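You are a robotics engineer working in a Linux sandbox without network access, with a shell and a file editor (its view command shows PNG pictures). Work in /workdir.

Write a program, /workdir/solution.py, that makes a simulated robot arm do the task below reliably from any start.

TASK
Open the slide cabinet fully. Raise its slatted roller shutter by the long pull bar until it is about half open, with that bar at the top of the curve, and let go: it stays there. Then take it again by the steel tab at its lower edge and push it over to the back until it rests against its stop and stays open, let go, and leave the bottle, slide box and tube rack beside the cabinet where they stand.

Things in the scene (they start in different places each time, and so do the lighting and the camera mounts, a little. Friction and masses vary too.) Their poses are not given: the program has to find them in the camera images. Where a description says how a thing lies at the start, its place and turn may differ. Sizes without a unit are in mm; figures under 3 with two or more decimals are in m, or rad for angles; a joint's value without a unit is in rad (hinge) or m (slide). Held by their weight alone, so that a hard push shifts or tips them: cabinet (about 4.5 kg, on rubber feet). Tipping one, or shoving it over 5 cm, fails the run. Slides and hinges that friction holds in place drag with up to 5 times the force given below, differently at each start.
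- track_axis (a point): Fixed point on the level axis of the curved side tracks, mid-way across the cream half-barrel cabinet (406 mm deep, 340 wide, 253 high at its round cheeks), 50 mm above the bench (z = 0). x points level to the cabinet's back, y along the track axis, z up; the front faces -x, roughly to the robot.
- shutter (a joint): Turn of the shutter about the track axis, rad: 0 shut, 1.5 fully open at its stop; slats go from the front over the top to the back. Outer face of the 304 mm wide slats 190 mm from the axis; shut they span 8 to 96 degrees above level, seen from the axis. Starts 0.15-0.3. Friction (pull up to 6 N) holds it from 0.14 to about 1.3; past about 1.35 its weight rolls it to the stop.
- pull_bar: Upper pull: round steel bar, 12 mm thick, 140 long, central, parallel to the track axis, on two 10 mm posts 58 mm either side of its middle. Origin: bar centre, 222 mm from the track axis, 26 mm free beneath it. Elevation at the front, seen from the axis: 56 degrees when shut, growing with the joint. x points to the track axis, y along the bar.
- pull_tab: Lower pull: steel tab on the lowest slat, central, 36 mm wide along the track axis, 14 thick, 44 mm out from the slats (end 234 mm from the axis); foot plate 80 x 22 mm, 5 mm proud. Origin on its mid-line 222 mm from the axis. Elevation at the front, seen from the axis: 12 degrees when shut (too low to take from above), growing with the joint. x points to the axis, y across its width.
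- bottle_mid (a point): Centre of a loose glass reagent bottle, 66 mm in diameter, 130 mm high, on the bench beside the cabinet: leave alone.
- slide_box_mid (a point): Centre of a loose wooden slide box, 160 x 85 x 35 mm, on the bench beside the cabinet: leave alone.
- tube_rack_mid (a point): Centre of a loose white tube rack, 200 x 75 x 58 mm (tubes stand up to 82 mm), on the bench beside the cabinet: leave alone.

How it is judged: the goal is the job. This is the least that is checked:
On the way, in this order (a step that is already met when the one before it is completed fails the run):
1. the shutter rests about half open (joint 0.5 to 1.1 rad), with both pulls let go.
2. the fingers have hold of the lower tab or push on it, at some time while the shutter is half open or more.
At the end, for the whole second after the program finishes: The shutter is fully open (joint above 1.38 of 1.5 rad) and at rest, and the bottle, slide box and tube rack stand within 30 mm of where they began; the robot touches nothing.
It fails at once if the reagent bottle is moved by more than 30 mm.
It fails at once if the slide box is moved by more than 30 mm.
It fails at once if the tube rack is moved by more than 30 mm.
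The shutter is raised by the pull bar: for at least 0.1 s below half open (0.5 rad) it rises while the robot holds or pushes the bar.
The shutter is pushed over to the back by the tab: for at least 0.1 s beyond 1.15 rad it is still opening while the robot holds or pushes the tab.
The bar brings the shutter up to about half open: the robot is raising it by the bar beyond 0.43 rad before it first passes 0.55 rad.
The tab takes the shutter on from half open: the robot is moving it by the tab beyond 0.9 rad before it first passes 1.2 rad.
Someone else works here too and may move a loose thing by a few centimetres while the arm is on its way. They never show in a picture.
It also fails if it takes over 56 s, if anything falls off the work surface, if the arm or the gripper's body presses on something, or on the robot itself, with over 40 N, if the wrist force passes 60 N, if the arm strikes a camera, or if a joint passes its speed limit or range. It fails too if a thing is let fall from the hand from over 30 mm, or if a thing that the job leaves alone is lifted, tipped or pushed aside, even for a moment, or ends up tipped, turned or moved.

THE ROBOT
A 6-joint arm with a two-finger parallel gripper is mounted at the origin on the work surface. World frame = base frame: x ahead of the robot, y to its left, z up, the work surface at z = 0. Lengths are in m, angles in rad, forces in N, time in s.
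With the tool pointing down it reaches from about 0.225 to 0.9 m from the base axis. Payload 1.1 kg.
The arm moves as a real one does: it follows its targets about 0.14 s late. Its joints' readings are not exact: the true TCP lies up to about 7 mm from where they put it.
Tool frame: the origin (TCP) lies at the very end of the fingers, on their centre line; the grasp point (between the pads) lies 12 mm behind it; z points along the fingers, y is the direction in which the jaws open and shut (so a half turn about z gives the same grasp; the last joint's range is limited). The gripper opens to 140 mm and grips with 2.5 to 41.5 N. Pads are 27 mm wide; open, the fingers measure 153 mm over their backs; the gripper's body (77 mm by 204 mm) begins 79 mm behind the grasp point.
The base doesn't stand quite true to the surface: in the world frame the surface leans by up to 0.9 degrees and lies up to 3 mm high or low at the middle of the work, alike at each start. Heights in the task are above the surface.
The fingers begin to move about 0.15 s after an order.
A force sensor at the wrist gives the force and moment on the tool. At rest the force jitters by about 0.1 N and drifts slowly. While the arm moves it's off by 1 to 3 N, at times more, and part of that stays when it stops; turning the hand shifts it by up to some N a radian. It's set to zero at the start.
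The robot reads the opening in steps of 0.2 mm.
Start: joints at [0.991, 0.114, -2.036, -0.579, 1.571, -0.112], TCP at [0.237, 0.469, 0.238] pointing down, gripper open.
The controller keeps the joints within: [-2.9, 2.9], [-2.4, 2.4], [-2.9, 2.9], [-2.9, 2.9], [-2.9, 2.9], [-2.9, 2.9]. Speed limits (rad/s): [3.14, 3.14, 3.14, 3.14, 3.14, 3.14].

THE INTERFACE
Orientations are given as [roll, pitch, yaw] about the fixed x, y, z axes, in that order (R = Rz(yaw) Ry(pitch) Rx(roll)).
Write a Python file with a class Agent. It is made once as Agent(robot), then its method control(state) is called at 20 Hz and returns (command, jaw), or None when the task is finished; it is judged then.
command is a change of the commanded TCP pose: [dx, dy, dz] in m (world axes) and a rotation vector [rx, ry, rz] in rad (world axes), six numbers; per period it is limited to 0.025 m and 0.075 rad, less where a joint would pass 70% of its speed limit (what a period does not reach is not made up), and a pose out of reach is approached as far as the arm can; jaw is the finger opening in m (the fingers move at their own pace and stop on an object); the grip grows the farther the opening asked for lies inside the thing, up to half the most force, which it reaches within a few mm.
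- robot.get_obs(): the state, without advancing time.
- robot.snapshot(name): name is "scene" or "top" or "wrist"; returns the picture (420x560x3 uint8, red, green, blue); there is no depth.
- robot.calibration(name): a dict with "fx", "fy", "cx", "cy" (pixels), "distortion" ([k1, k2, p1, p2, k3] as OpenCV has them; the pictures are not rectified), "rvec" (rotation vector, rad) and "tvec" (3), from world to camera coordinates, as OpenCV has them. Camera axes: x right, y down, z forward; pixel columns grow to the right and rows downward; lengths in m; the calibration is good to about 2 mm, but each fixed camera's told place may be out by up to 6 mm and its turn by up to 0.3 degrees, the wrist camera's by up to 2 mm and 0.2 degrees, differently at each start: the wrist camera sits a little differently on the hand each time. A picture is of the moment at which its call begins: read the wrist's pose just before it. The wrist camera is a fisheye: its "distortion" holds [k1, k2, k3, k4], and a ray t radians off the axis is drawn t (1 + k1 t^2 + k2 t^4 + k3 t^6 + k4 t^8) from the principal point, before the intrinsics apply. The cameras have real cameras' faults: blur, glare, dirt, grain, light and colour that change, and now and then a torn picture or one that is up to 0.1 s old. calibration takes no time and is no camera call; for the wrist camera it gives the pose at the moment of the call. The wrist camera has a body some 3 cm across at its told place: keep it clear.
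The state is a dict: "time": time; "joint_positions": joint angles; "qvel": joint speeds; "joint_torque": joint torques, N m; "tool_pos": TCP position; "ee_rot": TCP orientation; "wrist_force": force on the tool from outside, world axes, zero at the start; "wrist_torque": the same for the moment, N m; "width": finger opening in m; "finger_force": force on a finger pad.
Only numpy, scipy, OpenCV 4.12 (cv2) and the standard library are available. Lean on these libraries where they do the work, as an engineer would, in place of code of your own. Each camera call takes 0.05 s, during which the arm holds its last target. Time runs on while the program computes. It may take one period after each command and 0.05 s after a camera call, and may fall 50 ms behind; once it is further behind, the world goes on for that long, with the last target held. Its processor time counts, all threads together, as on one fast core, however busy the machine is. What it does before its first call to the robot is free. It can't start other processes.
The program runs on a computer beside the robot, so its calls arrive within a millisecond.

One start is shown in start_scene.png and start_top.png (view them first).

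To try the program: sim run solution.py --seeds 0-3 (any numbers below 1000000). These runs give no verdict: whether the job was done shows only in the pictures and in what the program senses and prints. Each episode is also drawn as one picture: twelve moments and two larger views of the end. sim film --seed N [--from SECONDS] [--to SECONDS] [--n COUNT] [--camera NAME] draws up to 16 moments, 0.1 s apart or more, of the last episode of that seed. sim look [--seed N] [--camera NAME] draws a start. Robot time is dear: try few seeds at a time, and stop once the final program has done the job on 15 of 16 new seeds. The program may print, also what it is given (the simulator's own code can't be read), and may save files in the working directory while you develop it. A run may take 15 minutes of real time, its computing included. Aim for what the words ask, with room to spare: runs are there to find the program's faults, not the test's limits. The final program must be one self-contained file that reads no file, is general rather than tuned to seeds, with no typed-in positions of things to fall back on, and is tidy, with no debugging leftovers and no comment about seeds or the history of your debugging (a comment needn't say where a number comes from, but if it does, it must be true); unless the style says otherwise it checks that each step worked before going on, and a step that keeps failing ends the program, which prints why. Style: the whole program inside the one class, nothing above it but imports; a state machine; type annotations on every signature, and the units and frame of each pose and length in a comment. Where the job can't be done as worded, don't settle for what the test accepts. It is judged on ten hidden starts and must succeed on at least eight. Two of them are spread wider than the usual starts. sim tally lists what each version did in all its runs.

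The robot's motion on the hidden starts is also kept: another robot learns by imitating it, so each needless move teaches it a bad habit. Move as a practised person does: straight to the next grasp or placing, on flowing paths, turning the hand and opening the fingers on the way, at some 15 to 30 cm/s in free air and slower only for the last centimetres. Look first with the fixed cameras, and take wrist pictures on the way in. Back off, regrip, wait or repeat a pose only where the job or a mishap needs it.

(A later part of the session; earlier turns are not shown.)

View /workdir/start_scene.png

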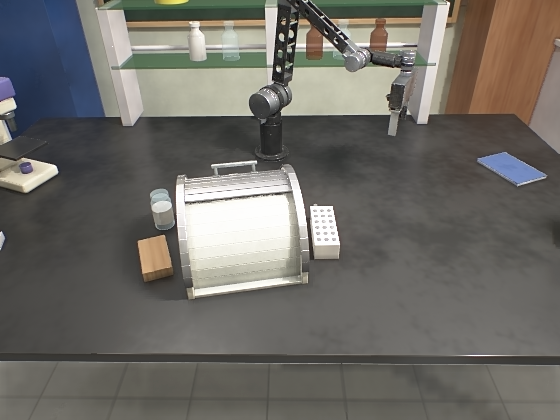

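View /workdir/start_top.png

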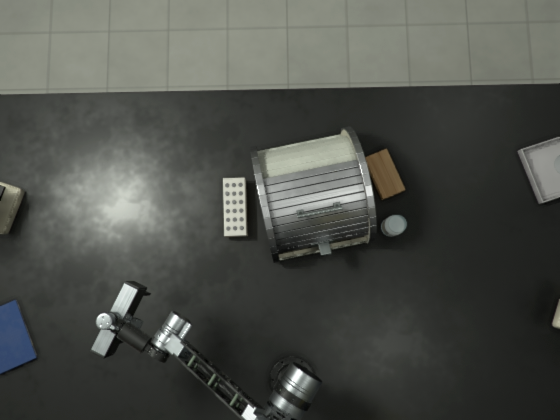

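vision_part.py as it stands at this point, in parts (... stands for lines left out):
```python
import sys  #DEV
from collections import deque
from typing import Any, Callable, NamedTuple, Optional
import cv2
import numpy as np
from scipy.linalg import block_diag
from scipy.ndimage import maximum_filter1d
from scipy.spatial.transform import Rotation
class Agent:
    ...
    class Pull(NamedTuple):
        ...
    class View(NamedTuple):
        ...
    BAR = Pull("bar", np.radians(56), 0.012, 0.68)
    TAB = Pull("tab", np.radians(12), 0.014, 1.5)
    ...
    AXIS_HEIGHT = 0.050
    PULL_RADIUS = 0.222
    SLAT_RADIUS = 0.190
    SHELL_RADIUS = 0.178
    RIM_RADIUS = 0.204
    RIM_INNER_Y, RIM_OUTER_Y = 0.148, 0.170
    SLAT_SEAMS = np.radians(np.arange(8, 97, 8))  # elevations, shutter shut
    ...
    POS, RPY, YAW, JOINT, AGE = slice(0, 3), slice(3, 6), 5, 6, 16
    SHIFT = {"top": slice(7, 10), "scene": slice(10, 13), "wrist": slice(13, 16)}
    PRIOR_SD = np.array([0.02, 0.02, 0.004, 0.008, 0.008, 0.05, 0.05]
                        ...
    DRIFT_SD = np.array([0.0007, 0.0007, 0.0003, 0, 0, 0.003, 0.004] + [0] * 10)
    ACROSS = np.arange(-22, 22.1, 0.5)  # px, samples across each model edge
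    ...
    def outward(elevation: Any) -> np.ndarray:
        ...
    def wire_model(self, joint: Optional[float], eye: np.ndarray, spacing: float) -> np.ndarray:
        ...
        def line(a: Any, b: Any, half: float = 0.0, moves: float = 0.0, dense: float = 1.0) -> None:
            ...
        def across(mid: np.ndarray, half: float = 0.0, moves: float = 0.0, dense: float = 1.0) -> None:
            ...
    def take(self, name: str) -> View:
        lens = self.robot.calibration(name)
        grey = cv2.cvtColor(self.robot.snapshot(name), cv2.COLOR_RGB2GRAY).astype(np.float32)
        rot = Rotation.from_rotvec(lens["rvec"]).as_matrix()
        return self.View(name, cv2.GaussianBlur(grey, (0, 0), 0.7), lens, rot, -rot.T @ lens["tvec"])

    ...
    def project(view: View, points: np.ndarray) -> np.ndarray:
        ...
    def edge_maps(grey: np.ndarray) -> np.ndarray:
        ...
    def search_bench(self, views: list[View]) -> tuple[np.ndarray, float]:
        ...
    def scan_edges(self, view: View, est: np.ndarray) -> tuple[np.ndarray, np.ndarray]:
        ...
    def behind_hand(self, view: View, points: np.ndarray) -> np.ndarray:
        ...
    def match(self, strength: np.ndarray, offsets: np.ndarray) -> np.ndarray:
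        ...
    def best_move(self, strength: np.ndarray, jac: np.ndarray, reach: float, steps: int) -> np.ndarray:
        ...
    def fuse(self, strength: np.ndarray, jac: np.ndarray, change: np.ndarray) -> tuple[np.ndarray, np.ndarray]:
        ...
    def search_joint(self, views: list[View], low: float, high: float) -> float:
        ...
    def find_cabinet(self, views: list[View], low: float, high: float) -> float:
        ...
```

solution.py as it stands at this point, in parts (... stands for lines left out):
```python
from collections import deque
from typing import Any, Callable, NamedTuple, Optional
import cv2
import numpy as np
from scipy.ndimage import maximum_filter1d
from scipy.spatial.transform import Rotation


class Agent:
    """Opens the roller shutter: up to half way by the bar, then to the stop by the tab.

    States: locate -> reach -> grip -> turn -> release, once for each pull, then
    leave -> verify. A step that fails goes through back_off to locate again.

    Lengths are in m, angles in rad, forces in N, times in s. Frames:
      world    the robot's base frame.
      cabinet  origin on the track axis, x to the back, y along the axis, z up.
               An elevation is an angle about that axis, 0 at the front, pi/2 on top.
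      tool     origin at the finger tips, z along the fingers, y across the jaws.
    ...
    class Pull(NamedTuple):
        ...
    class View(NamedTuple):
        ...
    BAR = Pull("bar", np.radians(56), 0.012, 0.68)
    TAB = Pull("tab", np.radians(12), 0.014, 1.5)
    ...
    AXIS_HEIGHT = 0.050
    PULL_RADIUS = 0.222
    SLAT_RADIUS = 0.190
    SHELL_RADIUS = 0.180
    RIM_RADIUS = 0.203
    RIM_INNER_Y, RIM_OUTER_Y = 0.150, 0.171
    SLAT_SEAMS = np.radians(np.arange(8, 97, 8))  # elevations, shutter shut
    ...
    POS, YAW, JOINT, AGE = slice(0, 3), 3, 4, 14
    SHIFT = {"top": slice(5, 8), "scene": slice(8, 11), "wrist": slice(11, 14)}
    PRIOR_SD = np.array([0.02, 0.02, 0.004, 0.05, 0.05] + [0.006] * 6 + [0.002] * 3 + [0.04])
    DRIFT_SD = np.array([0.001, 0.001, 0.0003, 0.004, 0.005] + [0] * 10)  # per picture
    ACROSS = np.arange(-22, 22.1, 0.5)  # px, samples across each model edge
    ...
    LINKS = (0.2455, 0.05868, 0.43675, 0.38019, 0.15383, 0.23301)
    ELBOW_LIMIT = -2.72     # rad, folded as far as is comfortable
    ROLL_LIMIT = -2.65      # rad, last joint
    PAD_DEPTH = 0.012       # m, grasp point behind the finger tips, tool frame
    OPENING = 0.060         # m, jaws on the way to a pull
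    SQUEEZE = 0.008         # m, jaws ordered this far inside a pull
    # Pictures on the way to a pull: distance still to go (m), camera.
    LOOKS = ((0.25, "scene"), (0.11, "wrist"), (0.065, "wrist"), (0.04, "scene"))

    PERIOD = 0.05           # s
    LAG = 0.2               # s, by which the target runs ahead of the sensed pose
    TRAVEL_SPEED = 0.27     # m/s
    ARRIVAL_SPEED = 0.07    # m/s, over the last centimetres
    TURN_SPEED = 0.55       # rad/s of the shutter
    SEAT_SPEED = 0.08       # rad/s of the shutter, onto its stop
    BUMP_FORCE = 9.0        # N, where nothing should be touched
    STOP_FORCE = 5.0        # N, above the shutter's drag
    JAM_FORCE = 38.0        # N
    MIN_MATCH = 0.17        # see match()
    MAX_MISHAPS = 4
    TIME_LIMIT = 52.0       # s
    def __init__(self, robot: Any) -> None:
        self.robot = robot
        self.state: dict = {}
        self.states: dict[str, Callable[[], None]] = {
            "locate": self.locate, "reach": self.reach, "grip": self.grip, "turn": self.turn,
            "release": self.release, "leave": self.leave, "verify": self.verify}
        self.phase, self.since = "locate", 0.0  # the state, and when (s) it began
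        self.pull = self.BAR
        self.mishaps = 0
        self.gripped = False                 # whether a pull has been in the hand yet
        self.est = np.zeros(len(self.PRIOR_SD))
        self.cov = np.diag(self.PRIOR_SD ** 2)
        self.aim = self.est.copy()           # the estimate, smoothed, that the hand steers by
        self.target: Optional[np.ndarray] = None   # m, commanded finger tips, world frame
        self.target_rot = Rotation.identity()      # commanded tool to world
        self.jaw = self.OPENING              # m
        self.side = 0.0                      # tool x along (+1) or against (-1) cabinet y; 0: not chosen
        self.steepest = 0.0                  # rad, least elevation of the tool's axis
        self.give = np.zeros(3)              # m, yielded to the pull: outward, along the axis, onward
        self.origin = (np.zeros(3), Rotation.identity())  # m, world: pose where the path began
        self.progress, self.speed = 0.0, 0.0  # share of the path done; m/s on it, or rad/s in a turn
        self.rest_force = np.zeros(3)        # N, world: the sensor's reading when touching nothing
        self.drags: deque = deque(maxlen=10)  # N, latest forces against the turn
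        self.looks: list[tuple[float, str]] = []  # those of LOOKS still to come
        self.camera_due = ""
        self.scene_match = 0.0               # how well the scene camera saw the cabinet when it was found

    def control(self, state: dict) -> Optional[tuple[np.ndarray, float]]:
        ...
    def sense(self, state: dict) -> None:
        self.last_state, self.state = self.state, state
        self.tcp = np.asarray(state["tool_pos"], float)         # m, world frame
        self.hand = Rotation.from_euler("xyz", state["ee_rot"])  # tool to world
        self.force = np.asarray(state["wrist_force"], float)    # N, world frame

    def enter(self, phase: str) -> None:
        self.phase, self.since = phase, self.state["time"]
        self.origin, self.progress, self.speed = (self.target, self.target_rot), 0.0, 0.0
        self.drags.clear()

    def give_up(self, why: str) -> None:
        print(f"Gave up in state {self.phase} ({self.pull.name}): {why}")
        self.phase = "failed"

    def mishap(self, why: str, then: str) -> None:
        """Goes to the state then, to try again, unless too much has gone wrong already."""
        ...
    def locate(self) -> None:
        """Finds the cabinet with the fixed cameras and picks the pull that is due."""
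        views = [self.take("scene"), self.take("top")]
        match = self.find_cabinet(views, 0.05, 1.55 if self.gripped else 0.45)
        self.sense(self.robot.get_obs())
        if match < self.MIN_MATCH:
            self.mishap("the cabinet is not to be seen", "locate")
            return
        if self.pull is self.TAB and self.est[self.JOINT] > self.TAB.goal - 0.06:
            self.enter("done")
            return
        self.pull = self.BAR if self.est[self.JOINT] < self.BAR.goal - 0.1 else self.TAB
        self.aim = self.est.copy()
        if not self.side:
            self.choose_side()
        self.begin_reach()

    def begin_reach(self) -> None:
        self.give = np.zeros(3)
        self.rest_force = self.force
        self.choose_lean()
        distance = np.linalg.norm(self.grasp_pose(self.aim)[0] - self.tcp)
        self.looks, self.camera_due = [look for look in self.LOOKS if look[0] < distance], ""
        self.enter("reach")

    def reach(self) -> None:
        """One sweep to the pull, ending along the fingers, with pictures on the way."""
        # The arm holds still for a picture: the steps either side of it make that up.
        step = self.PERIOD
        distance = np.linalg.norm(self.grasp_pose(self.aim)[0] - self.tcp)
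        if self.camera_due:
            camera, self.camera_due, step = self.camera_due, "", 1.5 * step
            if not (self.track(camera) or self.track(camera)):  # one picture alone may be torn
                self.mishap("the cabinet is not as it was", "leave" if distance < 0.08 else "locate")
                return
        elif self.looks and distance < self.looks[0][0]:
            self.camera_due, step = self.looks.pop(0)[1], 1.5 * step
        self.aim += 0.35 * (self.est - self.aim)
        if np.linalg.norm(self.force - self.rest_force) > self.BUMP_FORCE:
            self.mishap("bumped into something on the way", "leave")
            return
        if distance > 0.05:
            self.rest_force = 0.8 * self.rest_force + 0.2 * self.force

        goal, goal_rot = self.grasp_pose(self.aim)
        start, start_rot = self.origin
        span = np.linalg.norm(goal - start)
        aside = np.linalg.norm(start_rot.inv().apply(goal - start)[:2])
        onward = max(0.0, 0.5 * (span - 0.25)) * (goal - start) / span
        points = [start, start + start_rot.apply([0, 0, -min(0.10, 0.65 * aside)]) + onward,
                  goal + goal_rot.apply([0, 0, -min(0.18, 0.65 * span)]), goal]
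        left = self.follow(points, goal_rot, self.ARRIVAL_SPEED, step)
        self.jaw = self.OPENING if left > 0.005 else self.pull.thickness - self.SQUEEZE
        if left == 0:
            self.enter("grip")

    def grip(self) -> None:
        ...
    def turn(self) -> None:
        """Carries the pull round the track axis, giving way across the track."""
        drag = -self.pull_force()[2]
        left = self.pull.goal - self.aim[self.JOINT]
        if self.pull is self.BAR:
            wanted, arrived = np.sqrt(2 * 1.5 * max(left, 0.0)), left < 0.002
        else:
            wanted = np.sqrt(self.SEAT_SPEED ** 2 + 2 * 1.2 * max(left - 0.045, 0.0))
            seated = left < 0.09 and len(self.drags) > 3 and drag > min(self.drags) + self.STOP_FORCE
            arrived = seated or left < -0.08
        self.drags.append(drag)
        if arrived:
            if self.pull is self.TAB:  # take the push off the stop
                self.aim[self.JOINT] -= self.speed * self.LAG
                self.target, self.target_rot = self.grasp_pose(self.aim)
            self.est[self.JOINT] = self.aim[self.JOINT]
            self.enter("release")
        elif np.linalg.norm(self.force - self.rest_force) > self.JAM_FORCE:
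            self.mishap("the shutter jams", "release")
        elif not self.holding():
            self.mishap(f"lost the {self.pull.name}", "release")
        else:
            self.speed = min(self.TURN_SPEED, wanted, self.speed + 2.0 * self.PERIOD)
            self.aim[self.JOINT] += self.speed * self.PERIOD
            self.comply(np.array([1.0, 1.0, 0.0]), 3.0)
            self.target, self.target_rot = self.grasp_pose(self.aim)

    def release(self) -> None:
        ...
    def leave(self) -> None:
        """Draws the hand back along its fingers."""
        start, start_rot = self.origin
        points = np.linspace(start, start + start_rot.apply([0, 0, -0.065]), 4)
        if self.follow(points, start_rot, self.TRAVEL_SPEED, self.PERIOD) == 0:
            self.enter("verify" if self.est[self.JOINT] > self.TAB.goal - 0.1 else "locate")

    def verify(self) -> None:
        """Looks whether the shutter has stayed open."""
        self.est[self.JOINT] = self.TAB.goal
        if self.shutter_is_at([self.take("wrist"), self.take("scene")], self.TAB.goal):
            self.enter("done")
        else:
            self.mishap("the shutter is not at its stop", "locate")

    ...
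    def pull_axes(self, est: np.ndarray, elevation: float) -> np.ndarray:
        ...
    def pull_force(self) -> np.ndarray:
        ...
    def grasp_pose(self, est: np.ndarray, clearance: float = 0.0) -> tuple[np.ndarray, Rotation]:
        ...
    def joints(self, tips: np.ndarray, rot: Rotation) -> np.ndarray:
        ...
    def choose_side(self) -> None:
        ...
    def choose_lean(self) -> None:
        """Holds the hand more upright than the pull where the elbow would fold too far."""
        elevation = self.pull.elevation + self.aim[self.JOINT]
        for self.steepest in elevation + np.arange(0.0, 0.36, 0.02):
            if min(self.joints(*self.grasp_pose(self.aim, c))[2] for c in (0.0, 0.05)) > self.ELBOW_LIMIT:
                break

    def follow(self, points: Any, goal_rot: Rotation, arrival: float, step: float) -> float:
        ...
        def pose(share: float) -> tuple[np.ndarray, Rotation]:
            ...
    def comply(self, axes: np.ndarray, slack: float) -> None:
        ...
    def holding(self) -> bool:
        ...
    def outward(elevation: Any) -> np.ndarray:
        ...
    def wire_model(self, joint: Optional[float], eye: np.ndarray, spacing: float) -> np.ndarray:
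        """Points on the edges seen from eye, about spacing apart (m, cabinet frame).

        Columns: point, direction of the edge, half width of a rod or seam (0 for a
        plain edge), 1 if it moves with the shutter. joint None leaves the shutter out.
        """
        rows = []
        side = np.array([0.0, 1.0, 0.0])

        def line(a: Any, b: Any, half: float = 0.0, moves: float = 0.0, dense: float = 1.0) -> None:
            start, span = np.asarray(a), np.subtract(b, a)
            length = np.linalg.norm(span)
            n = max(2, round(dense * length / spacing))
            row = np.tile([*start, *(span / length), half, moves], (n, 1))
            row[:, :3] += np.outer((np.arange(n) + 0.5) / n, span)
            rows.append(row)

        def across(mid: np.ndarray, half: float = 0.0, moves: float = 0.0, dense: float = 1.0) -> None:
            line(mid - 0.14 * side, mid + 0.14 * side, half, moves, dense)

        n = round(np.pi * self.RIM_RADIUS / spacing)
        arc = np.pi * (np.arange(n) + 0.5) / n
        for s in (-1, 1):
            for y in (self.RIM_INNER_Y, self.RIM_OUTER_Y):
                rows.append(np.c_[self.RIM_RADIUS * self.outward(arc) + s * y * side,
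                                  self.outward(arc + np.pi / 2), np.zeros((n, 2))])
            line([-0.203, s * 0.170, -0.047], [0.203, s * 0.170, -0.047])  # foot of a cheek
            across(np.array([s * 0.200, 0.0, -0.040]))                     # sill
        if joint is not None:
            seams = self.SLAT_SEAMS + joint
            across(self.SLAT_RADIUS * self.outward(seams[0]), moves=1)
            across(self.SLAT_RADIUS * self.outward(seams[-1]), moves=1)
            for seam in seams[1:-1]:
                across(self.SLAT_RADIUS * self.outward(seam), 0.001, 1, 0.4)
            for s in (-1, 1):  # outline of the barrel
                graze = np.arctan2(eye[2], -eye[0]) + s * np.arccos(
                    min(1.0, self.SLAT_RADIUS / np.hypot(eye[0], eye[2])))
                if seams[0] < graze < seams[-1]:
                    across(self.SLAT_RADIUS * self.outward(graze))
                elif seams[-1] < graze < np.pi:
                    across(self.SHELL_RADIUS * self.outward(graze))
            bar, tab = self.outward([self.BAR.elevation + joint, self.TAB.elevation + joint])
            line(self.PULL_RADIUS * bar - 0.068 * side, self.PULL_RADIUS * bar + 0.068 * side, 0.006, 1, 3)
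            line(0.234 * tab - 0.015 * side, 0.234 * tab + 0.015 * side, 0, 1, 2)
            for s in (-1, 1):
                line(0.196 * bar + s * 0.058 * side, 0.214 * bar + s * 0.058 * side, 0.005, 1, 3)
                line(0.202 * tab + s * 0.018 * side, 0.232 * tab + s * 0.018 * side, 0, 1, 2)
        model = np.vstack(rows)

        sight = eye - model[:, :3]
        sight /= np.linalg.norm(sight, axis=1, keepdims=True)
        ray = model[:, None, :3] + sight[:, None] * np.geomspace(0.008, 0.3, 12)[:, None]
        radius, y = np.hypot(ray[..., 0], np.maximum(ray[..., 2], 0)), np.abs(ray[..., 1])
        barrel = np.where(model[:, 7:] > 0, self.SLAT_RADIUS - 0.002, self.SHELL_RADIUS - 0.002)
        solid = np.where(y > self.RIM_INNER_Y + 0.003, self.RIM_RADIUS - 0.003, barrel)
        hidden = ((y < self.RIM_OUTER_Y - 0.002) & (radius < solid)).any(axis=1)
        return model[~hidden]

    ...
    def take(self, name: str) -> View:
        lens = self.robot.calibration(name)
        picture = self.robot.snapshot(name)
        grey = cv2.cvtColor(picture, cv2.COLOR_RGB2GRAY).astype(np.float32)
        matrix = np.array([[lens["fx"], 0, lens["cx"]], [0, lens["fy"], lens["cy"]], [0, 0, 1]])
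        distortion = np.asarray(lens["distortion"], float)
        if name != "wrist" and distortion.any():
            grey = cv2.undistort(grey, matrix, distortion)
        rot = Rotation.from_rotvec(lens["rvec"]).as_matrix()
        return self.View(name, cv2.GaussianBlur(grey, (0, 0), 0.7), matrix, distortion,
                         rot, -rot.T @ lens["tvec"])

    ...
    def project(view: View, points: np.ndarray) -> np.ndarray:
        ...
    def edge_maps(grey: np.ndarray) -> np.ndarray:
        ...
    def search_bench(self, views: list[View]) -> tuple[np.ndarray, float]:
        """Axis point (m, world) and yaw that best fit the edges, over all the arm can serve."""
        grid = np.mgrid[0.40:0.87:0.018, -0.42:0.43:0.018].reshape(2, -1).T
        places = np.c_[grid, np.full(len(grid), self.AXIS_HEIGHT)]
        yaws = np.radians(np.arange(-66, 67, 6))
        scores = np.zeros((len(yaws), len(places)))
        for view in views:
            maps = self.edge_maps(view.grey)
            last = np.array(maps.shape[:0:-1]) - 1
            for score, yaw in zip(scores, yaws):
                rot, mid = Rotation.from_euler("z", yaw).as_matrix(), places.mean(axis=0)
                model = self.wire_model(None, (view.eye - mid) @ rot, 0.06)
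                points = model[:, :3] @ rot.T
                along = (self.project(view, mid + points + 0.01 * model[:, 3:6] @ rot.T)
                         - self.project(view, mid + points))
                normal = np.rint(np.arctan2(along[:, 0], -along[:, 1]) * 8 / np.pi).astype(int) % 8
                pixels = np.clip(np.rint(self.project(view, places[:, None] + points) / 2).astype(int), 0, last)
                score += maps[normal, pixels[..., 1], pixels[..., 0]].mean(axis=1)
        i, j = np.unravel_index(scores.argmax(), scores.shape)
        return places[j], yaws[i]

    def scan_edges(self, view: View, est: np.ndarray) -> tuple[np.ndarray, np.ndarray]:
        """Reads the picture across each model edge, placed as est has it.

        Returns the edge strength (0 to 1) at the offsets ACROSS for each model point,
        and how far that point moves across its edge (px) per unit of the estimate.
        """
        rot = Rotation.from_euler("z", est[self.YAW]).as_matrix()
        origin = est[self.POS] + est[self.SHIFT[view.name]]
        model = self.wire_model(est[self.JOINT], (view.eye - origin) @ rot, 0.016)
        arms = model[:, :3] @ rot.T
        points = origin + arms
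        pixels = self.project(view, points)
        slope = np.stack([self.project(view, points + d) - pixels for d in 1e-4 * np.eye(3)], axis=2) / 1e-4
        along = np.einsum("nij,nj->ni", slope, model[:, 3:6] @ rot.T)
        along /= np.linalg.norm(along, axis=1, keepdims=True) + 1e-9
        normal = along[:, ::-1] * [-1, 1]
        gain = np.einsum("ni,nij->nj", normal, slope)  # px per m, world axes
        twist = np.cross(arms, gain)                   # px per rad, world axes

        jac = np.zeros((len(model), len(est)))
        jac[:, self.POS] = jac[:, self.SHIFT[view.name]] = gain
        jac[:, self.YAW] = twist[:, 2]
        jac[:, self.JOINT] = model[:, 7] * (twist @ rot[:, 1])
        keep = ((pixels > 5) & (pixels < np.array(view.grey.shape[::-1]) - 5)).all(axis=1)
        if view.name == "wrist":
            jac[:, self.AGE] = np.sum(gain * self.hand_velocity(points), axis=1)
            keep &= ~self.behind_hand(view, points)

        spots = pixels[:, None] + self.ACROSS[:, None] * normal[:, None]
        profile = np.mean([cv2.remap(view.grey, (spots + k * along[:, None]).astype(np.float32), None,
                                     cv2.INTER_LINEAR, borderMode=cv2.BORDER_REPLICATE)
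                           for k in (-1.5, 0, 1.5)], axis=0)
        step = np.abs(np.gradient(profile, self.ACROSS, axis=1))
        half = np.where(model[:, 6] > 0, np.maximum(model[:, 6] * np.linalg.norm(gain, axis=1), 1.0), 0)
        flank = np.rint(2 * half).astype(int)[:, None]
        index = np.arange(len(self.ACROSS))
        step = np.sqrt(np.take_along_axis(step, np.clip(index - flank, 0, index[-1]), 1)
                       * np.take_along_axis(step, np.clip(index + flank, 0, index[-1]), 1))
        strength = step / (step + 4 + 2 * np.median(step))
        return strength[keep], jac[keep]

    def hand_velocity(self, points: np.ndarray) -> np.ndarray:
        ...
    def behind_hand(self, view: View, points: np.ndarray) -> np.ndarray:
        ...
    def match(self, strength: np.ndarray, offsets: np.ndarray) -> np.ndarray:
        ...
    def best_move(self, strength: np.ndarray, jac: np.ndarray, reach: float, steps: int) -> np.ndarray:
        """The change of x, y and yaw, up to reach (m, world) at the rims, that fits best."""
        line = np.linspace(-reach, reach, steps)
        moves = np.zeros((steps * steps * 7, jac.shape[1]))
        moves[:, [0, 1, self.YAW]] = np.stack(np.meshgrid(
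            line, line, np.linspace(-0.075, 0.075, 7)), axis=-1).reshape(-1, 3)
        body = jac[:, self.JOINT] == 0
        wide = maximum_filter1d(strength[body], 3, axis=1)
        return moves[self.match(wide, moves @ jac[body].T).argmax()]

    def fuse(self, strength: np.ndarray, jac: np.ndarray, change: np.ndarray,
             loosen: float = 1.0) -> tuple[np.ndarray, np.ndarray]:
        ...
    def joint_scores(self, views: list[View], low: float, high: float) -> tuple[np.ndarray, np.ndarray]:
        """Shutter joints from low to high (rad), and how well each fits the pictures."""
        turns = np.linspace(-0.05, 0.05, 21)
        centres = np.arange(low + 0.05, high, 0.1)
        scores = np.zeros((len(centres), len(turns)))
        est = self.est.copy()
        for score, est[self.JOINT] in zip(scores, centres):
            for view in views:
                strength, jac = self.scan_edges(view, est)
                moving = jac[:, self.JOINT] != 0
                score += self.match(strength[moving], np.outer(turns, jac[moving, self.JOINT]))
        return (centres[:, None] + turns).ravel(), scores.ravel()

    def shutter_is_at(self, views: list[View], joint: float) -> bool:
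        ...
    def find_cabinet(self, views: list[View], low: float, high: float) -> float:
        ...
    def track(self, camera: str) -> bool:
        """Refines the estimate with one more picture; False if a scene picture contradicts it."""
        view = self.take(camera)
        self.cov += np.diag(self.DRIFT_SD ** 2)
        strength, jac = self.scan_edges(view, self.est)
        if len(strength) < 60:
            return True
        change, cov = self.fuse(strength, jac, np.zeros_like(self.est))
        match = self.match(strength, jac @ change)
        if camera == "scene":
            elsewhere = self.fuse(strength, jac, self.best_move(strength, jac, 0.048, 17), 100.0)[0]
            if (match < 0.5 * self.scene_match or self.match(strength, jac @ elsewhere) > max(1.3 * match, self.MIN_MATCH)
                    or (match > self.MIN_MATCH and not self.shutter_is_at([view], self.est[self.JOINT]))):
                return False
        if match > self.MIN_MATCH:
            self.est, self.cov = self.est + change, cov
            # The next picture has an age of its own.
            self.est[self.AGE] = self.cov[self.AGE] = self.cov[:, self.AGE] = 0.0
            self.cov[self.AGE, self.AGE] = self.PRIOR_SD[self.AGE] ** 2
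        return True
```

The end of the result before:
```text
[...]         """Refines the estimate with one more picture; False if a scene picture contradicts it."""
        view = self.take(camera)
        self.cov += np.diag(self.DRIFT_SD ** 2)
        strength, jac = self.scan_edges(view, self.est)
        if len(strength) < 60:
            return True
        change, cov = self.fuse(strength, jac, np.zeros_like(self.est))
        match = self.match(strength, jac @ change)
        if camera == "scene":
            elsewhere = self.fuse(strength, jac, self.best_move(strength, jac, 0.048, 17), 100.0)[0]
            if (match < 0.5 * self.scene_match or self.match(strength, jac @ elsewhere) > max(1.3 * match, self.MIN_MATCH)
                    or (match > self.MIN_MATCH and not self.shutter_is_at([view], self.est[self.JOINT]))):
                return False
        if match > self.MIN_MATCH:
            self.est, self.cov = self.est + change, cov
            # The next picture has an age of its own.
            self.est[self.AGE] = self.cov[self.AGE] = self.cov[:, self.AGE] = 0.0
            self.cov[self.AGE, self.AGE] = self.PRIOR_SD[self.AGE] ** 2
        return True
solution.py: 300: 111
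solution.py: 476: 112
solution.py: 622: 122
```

```bash
cd /workdir; python3 - <<'E'
s=open('solution.py').read()
def rep(a,b):
    global s
    assert s.count(a)==1,a
    s=s.replace(a,b)
rep("A step that fails goes through back_off to locate again.","After a step that fails the hand lets go, leaves, and locates anew.")
rep('((0.25, "scene"), (0.11, "wrist"), (0.065, "wrist"), (0.04, "scene"))','((0.25, "scene"), (0.115, "wrist"), (0.07, "scene"), (0.04, "wrist"))')
rep('''        self.state: dict = {}
''','''        self.state: dict = {}
        self.last_state: dict = {}
        self.tcp = np.zeros(3)               # m, sensed finger tips, world frame
        self.hand = Rotation.identity()      # sensed tool to world
        self.force = np.zeros(3)             # N, on the wrist, world frame
''')
rep('''float)         # m, world frame
''','''float)
''')
rep('''state["ee_rot"])  # tool to world''','''state["ee_rot"])''')
rep('''float)    # N, world frame''','''float)''')
rep('''        for self.steepest in elevation + np.arange(0.0, 0.36, 0.02):
''','''        for lean in np.arange(0.0, 0.36, 0.02):
            self.steepest = elevation + lean
''')
s=s.replace("self.steepest = 0.0                  #","self.lowest = 0.0                    #").replace("steepest","lowest")
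rep('''        for score, est[self.JOINT] in zip(scores, centres):
''','''        for score, centre in zip(scores, centres):
            est[self.JOINT] = centre
''')
rep('''                pixels = np.clip(np.rint(self.project(view, places[:, None] + points) / 2).astype(int), 0, last)
''','''                pixels = np.rint(self.project(view, places[:, None] + points) / 2).astype(int).clip(0, last)
''')
rep('''            if (match < 0.5 * self.scene_match or self.match(strength, jac @ elsewhere) > max(1.3 * match, self.MIN_MATCH)
                    or (match > self.MIN_MATCH and not self.shutter_is_at([view], self.est[self.JOINT]))):
                return False
''','''            moved = self.match(strength, jac @ elsewhere) > max(1.3 * match, self.MIN_MATCH)
            if moved or match < 0.5 * self.scene_match:
                return False
            if match > self.MIN_MATCH and not self.shutter_is_at([view], self.est[self.JOINT]):
                return False
''')
rep('''"""The change of x, y and yaw, up to reach (m, world) at the rims, that fits best."""''','''"""The small change of yaw, and of x and y by up to reach (m, world), that fits best."""''')
rep('''        picture = self.robot.snapshot(name)
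        grey = cv2.cvtColor(picture,''','''        grey = cv2.cvtColor(self.robot.snapshot(name),''')
assert s.count('self.enter("done")')==2
s=s.replace('self.enter("done")','self.finish()')
rep('''    def give_up(''','''    def finish(self) -> None:
        print("Done: the shutter is let go and seen at its stop")
        self.phase = "done"

    def give_up(''')
rep('''        """Finds the cabinet with the fixed cameras and picks the pull that is due."""
''','''        """Finds the cabinet with the fixed cameras and picks the pull that is due."""
''')
rep('''        goal, goal_rot = self.grasp_pose(self.aim)
        start, start_rot = self.origin
''','''        # The path (m, world frame) leaves and arrives along the fingers.
        goal, goal_rot = self.grasp_pose(self.aim)
        start, start_rot = self.origin
''')
rep('''        left = self.pull.goal - self.aim[self.JOINT]
''','''        left = self.pull.goal - self.aim[self.JOINT]  # rad
''')
rep('''        drag = -self.pull_force()[2]
''','''        drag = -self.pull_force()[2]                  # N
''')
rep('''        distance = np.linalg.norm(self.grasp_pose(self.aim)[0] - self.tcp)
        if self''','''        distance = np.linalg.norm(self.grasp_pose(self.aim)[0] - self.tcp)  # m
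        if self''')
rep('''        sight = eye - model[:, :3]
''','''        # A point is hidden if its line of sight runs through the barrel or a cheek.
        sight = eye - model[:, :3]
''')
rep('''        half = np.where(model[:, 6]''','''        # A rod or a seam counts where there is an edge on both its flanks.
        half = np.where(model[:, 6]''')
rep('''        """Draws the hand back along its fingers."""''','''        """Draws the hand back along its fingers, 0.065 m in the tool frame."""''')
open('solution.py','w').write(s)
E
sed -n 300,400p solution.py; sim run solution.py --seeds 200-207
```

```text
    def joints(self, tips: np.ndarray, rot: Rotation) -> np.ndarray:
        """Joint angles (rad) for the finger tips at tips (m, world frame), elbow up."""
        height, offset, upper, fore, wrist, tool = self.LINKS
        centre = tips - rot.apply([0, 0, tool])
        radius = np.sqrt(max(centre[0] ** 2 + centre[1] ** 2 - offset ** 2, 1e-6))
        base = np.arctan2(centre[1], centre[0]) - np.arctan2(offset, radius)
        axes = (Rotation.from_euler("z", -base) * rot).as_matrix()
        pitch = np.arctan2(-axes[2, 2], axes[0, 2])
        ahead, up = radius - wrist * np.sin(pitch), centre[2] - height - wrist * np.cos(pitch)
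        elbow = np.arccos(np.clip((ahead ** 2 + up ** 2 - upper ** 2 - fore ** 2) / (2 * upper * fore), -1, 1))
        shoulder = np.arctan2(ahead, up) - np.arctan2(fore * np.sin(elbow), upper + fore * np.cos(elbow))
        return np.array([base, shoulder, -elbow, pitch - shoulder - elbow,
                         np.arccos(-axes[1, 2]), np.arctan2(-axes[1, 0], -axes[1, 1])])

    def choose_side(self) -> None:
        """Turns the hand the other way round if its last joint would run out at the tab."""
        tab = self.aim.copy()
        tab[self.JOINT] = self.BAR.goal + self.TAB.elevation - self.pull.elevation
        self.side = 1.0
        if not self.ROLL_LIMIT < self.joints(*self.grasp_pose(tab, 0.05))[5] < 1.0:
            self.side = -1.0

    def choose_lean(self) -> None:
        """Holds the hand more upright than the pull where the elbow would fold too far."""
        elevation = self.pull.elevation + self.aim[self.JOINT]
        for lean in np.arange(0.0, 0.36, 0.02):
            self.lowest = elevation + lean
            if min(self.joints(*self.grasp_pose(self.aim, c))[2] for c in (0.0, 0.05)) > self.ELBOW_LIMIT:
                break

    def follow(self, points: Any, goal_rot: Rotation, arrival: float, step: float) -> float:
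        """Moves for step (s) along the Bezier curve of four points (m, world frame).

        Slows to arrival (m/s) for the last centimetres. Returns the way left (m).
        """
        u = np.linspace(0, 1, 80)[:, None]
        curve = np.hstack([(1 - u) ** 3, 3 * u * (1 - u) ** 2, 3 * u * u * (1 - u), u ** 3]) @ points
        run = np.r_[0, np.cumsum(np.linalg.norm(np.diff(curve, axis=0), axis=1))]
        swing = (goal_rot * self.origin[1].inv()).as_rotvec()

        def pose(share: float) -> tuple[np.ndarray, Rotation]:
            w = np.clip((share - 0.03) / 0.87, 0, 1)
            return (np.array([np.interp(share * run[-1], run, c) for c in curve.T]),
                    Rotation.from_rotvec(w * w * (3 - 2 * w) * swing) * self.origin[1])

        left = (1 - self.progress) * run[-1]
        self.speed = min(self.TRAVEL_SPEED, self.speed + 0.9 * step, np.sqrt(2 * 0.6 * left) + 0.005,
                         np.sqrt(arrival ** 2 + 2 * 0.4 * max(left - 0.025, 0)))
        advance = self.speed * step / run[-1]
        # Keep inside what the controller passes on in one period.
        (here, here_rot), (there, there_rot) = pose(self.progress), pose(self.progress + advance)
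        excess = max(1.0, (there_rot * here_rot.inv()).magnitude() / 0.068,
                     np.abs(self.joints(there, there_rot) - self.joints(here, here_rot)).max() / 0.095)
        self.progress = min(1.0, self.progress + advance / excess)
        self.target, self.target_rot = pose(self.progress)
        return (1 - self.progress) * run[-1]

    def comply(self, axes: np.ndarray, slack: float) -> None:
        """Gives way, along the chosen pull axes, to force beyond slack (N)."""
        force = self.pull_force()
        speed = np.clip(0.002 * (force - np.clip(force, -slack, slack)), -0.03, 0.03)  # m/s
        self.give = np.clip(self.give + axes * speed * self.PERIOD, -0.025, 0.025)

    def holding(self) -> bool:
        return -0.004 < self.state["width"] - self.pull.thickness < 0.014 and self.state["finger_force"] > 2.0

    # ------------------------------------------------------------ cabinet model

    @staticmethod
    def outward(elevation: Any) -> np.ndarray:
        """Unit vectors away from the track axis, cabinet frame."""
        a = np.asarray(elevation, float)
        return np.stack([-np.cos(a), np.zeros_like(a), np.sin(a)], axis=-1)

    def wire_model(self, joint: Optional[float], eye: np.ndarray, spacing: float) -> np.ndarray:
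        """Points on the edges seen from eye, about spacing apart (m, cabinet frame).

        Columns: point, direction of the edge, half width of a rod or seam (0 for a
        plain edge), 1 if it moves with the shutter. joint None leaves the shutter out.
        """
        rows = []
        side = np.array([0.0, 1.0, 0.0])

        def line(a: Any, b: Any, half: float = 0.0, moves: float = 0.0, dense: float = 1.0) -> None:
            start, span = np.asarray(a), np.subtract(b, a)
            length = np.linalg.norm(span)
            n = max(2, round(dense * length / spacing))
            row = np.tile([*start, *(span / length), half, moves], (n, 1))
            row[:, :3] += np.outer((np.arange(n) + 0.5) / n, span)
            rows.append(row)

        def across(mid: np.ndarray, half: float = 0.0, moves: float = 0.0, dense: float = 1.0) -> None:
            line(mid - 0.14 * side, mid + 0.14 * side, half, moves, dense)

        n = round(np.pi * self.RIM_RADIUS / spacing)
        arc = np.pi * (np.arange(n) + 0.5) / n
        for s in (-1, 1):
            for y in (self.RIM_INNER_Y, self.RIM_OUTER_Y):
                rows.append(np.c_[self.RIM_RADIUS * self.outward(arc) + s * y * side,
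                                  self.outward(arc + np.pi / 2), np.zeros((n, 2))])
            line([-0.203, s * 0.170, -0.047], [0.203, s * 0.170, -0.047])  # foot of a cheek
seed 200: ran (11.17 s, 0.27 s of it while the program computed)
  peaks (forces smoothed over 0.04 s; joint_speed as a share of its limit): {'wrist_N': 12.69, 'joint_speed': 0.6}
  printed:
    Done: the shutter is let go and seen at its stop
seed 201: ran (11.27 s, 0.27 s of it while the program computed)
  peaks (forces smoothed over 0.04 s; joint_speed as a share of its limit): {'wrist_N': 17.75, 'joint_speed': 0.6}
  printed:
    Done: the shutter is let go and seen at its stop
seed 202: ran (11.59 s, 0.24 s of it while the program computed)
  peaks (forces smoothed over 0.04 s; joint_speed as a share of its limit): {'wrist_N': 13.72, 'joint_speed': 0.6}
  printed:
    Done: the shutter is let go and seen at its stop
seed 203: ran (11.62 s, 0.27 s of it while the program computed)
  peaks (forces smoothed over 0.04 s; joint_speed as a share of its limit): {'wrist_N': 14.97, 'joint_speed': 0.6}
  printed:
    Done: the shutter is let go and seen at its stop
seed 204: ran (11.52 s, 0.28 s of it while the program computed)
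  peaks (forces smoothed over 0.04 s; joint_speed as a share of its limit): {'wrist_N': 17.3, 'joint_speed': 0.6}
  printed:
    Done: the shutter is let go and seen at its stop
seed 205: ran (11.64 s, 0.29 s of it while the program computed)
  peaks (forces smoothed over 0.04 s; joint_speed as a share of its limit): {'wrist_N': 15.79, 'joint_speed': 0.6}
  printed:
    Done: the shutter is let go and seen at its stop
seed 206: ran (11.74 s, 0.19 s of it while the program computed)
  peaks (forces smoothed over 0.04 s; joint_speed as a share of its limit): {'wrist_N': 16.81, 'joint_speed': 0.6}
  printed:
    Done: the shutter is let go and seen at its stop
seed 207: ran (11.42 s, 0.28 s of it while the program computed)
  peaks (forces smoothed over 0.04 s; joint_speed as a share of its limit): {'wrist_N': 16.95, 'joint_speed': 0.59}
  printed:
    Done: the shutter is let go and seen at its stop
seed 200 drawn, picture: /workdir/pics/film_45_200.png
seed 201 drawn, picture: /workdir/pics/film_45_201.png
seed 202 drawn, picture: /workdir/pics/film_45_202.png
seed 203 drawn, picture: /workdir/pics/film_45_203.png
seed 204 drawn, picture: /workdir/pics/film_45_204.png
seed 205 drawn, picture: /workdir/pics/film_45_205.png
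seed 206 drawn, picture: /workdir/pics/film_45_206.png
seed 207 drawn, picture: /workdir/pics/film_45_207.png
8 run
```

```bash
cd /workdir; sim run solution.py --seeds 208-215 | grep -v drawn; python3 - <<'E'
import cv2,glob,numpy as np
T=[]
for s in range(200,216):
    im=cv2.imread(glob.glob(f'pics/film_*_{s}.png')[-1])
    c=lambda r,k:cv2.resize(im[r*225+45:r*225+185,k*300+65:k*300+240],None,fx=1.25,fy=1.25,interpolation=cv2.INTER_CUBIC)
    T.append(np.hstack([c(0,0),c(1,1),c(1,2),c(2,3)]))
cv2.imwrite('z.png',np.vstack([np.hstack(T[i:i+2]) for i in range(0,16,2)]))
E
sim film --seed 211 --from 4.2 --to 8 --n 12 --camera wrist
```

View /workdir/z.png

```text
seed 208: ran (11.44 s, 0.29 s of it while the program computed)
  peaks (forces smoothed over 0.04 s; joint_speed as a share of its limit): {'wrist_N': 12.37, 'joint_speed': 0.6}
  printed:
    Done: the shutter is let go and seen at its stop
seed 209: ran (11.4 s, 0.25 s of it while the program computed)
  peaks (forces smoothed over 0.04 s; joint_speed as a share of its limit): {'wrist_N': 18.77, 'joint_speed': 0.6}
  printed:
    Done: the shutter is let go and seen at its stop
seed 210: ran (11.58 s, 0.23 s of it while the program computed)
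  peaks (forces smoothed over 0.04 s; joint_speed as a share of its limit): {'wrist_N': 16.85, 'joint_speed': 0.6}
  printed:
    Done: the shutter is let go and seen at its stop
seed 211: ran (12.0 s, 0.25 s of it while the program computed)
  peaks (forces smoothed over 0.04 s; joint_speed as a share of its limit): {'wrist_N': 22.68, 'joint_speed': 0.6}
  printed:
    Done: the shutter is let go and seen at its stop
seed 212: ran (12.02 s, 0.28 s of it while the program computed)
  peaks (forces smoothed over 0.04 s; joint_speed as a share of its limit): {'wrist_N': 17.02, 'joint_speed': 0.6}
  printed:
    Done: the shutter is let go and seen at its stop
seed 213: ran (11.67 s, 0.23 s of it while the program computed)
  peaks (forces smoothed over 0.04 s; joint_speed as a share of its limit): {'wrist_N': 14.96, 'joint_speed': 0.6}
  printed:
    Done: the shutter is let go and seen at its stop
seed 214: ran (11.57 s, 0.38 s of it while the program computed)
  peaks (forces smoothed over 0.04 s; joint_speed as a share of its limit): {'wrist_N': 15.86, 'joint_speed': 0.6}
  printed:
    Done: the shutter is let go and seen at its stop
seed 215: ran (11.98 s, 0.28 s of it while the program computed)
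  peaks (forces smoothed over 0.04 s; joint_speed as a share of its limit): {'wrist_N': 15.19, 'joint_speed': 0.6}
  printed:
    Done: the shutter is let go and seen at its stop
8 run
picture: /workdir/pics/part_0_211.png
```

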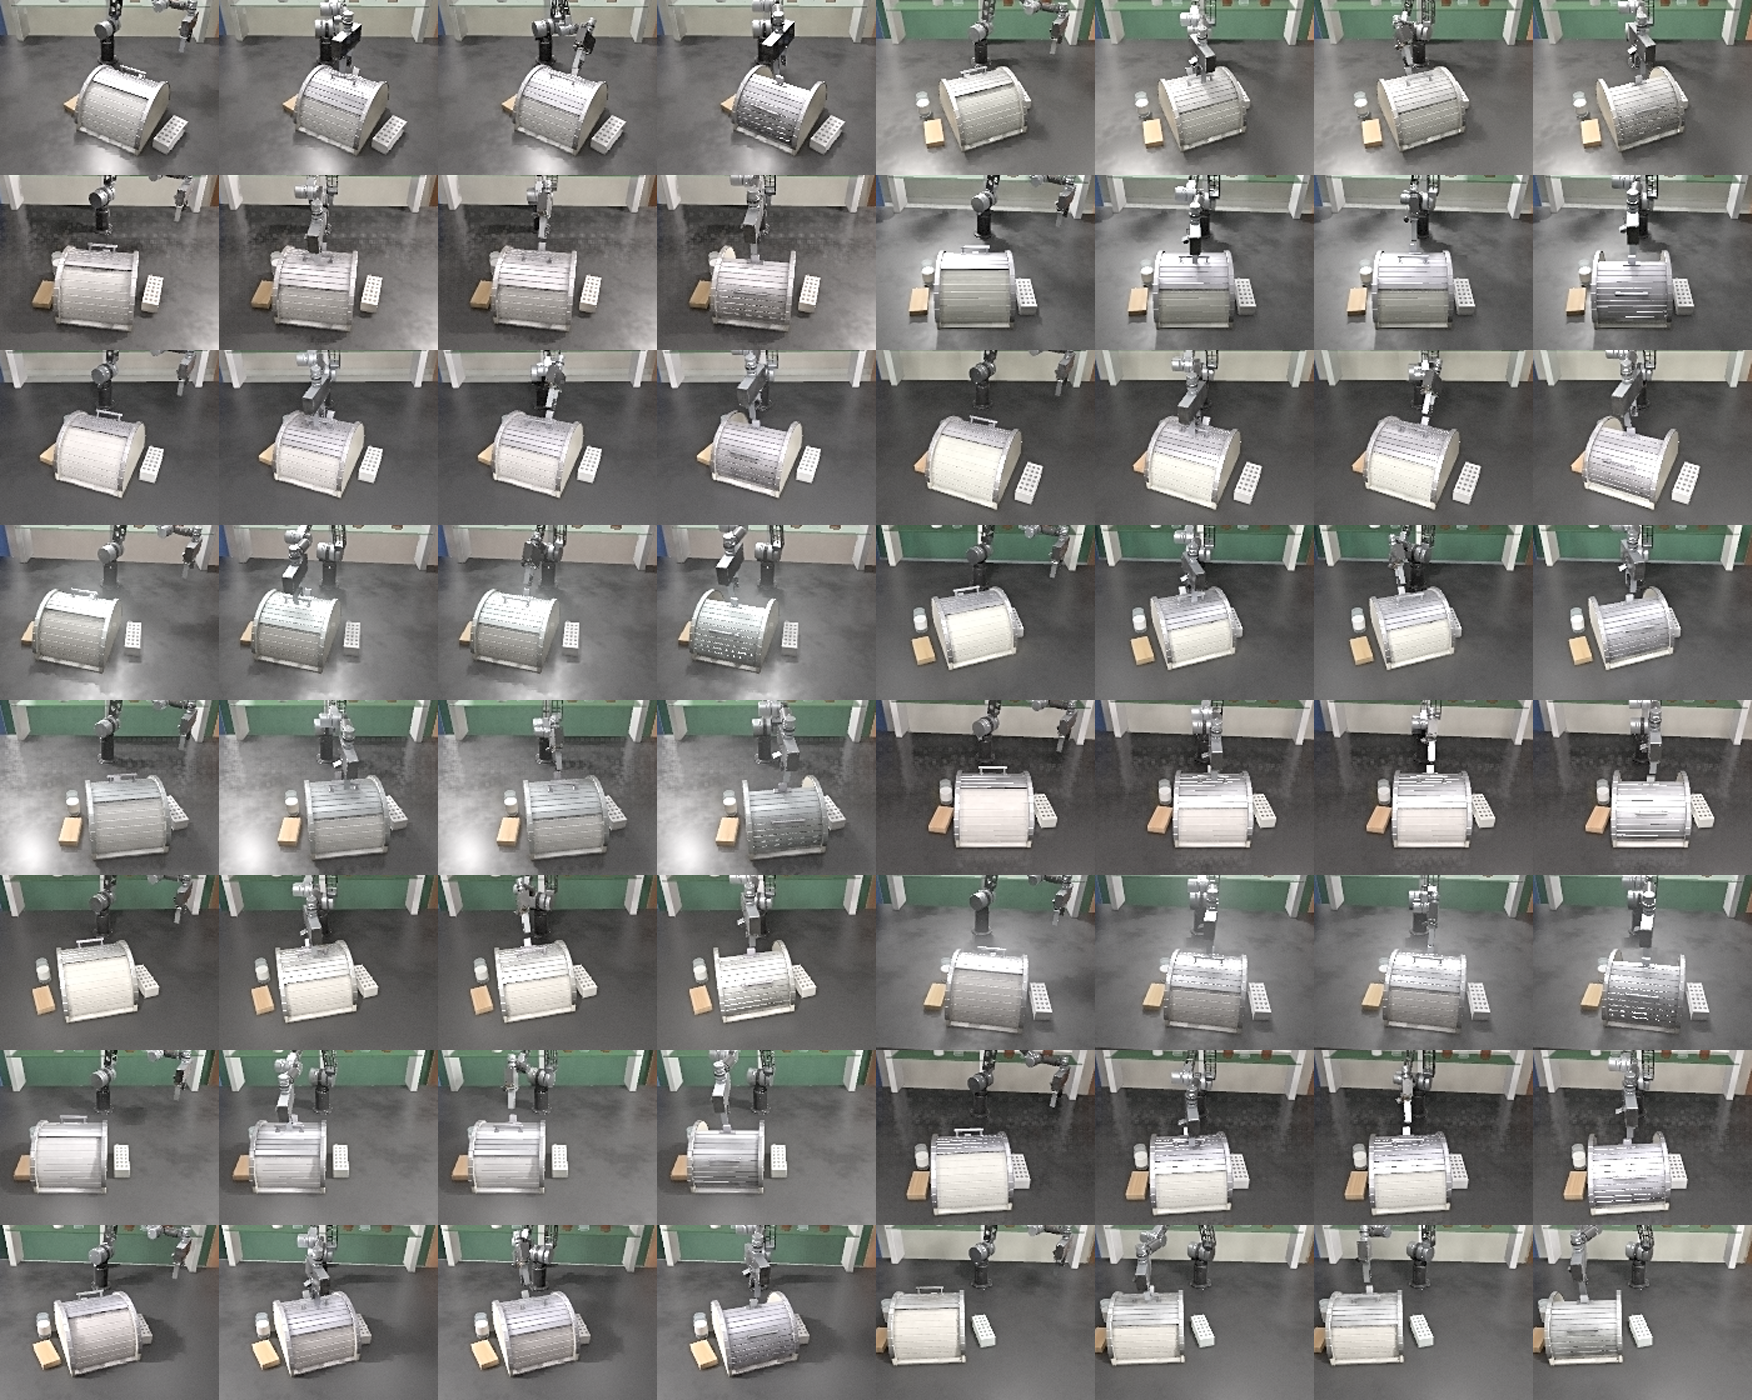

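View /workdir/pics/part_0_211.png

```bash
cd /workdir; sim tally solution.py; grep -nE "DEV|seed|open\(|pickle" solution.py; python3 - <<'E'
import ast
t=ast.parse(open('solution.py').read()); print([type(n).__name__ for n in t.body])
print([f.name for f in ast.walk(t) if isinstance(f,ast.FunctionDef) and (f.returns is None or any(a.annotation is None and a.arg!='self' for a in f.args.args))])
E
```

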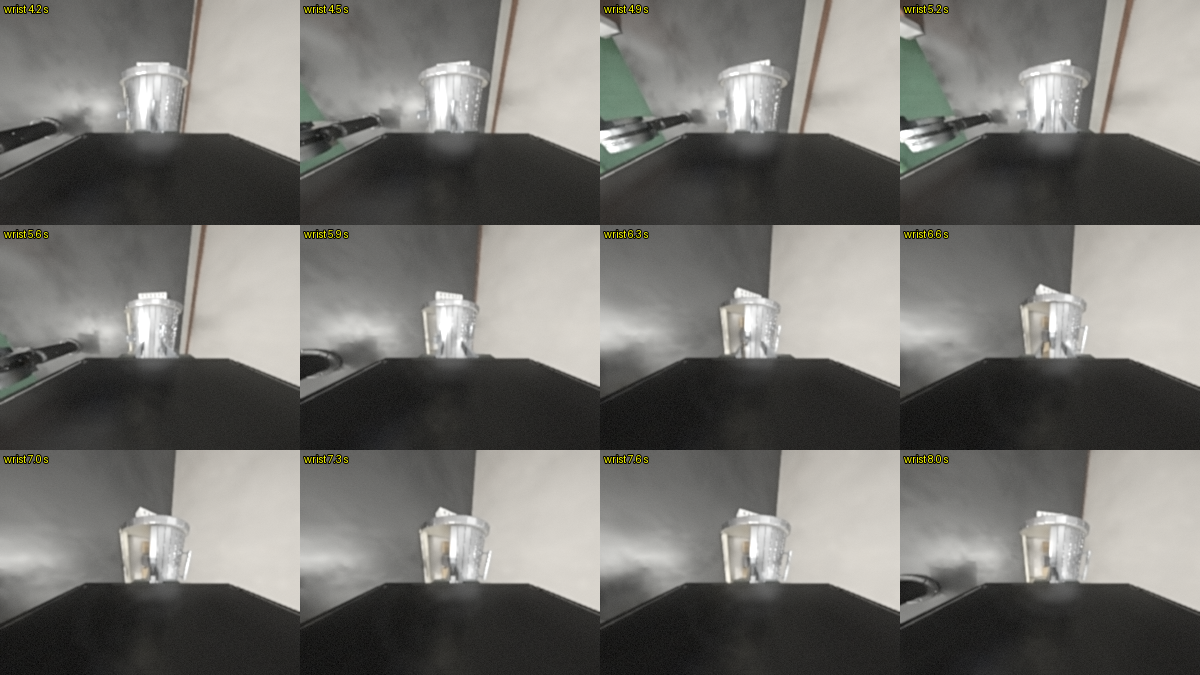

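```text
version 1, probe.py: 2 runs, on seeds 0-1; peak wrist force 0 N, highest fall 0 mm, largest shift of a thing to be left alone 0 mm
version 2, probe.py: 14 runs, on seeds 2-15; peak wrist force 0 N, highest fall 0 mm, largest shift of a thing to be left alone 0 mm
version 3, probe2.py: 4 runs, on seeds 0-3; peak wrist force 0 N, highest fall 0 mm, largest shift of a thing to be left alone 0 mm
version 4, probe2.py: 4 runs, on seeds 0-3; peak wrist force 0 N, highest fall 0 mm, largest shift of a thing to be left alone 0 mm
version 5, probe2.py: 4 runs, on seeds 0-3; peak wrist force 2 N, highest fall 0 mm, largest shift of a thing to be left alone 0 mm
version 6, solution.py: 2 runs, on seeds 0-1; peak wrist force 24 N, highest fall 0 mm, largest shift of a thing to be left alone 0 mm
version 7, solution.py: 4 runs, on seeds 100-103; peak wrist force 22 N, highest fall 0 mm, largest shift of a thing to be left alone 0 mm
version 8, t_a.py: 1 runs, on seeds 104; peak wrist force 16 N, highest fall 0 mm, largest shift of a thing to be left alone 0 mm
version 9, t_b.py: 1 runs, on seeds 2; peak wrist force 18 N, highest fall 0 mm, largest shift of a thing to be left alone 0 mm
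version 10, t_c.py: 1 runs, on seeds 105; peak wrist force 21 N, highest fall 0 mm, largest shift of a thing to be left alone 0 mm
version 11, solution.py as it stands: 16 runs, on seeds 200-215; peak wrist force 23 N, highest fall 0 mm, largest shift of a thing to be left alone 0 mm
['ImportFrom', 'ImportFrom', 'Import', 'Import', 'ImportFrom', 'ImportFrom', 'ClassDef']
[]
```

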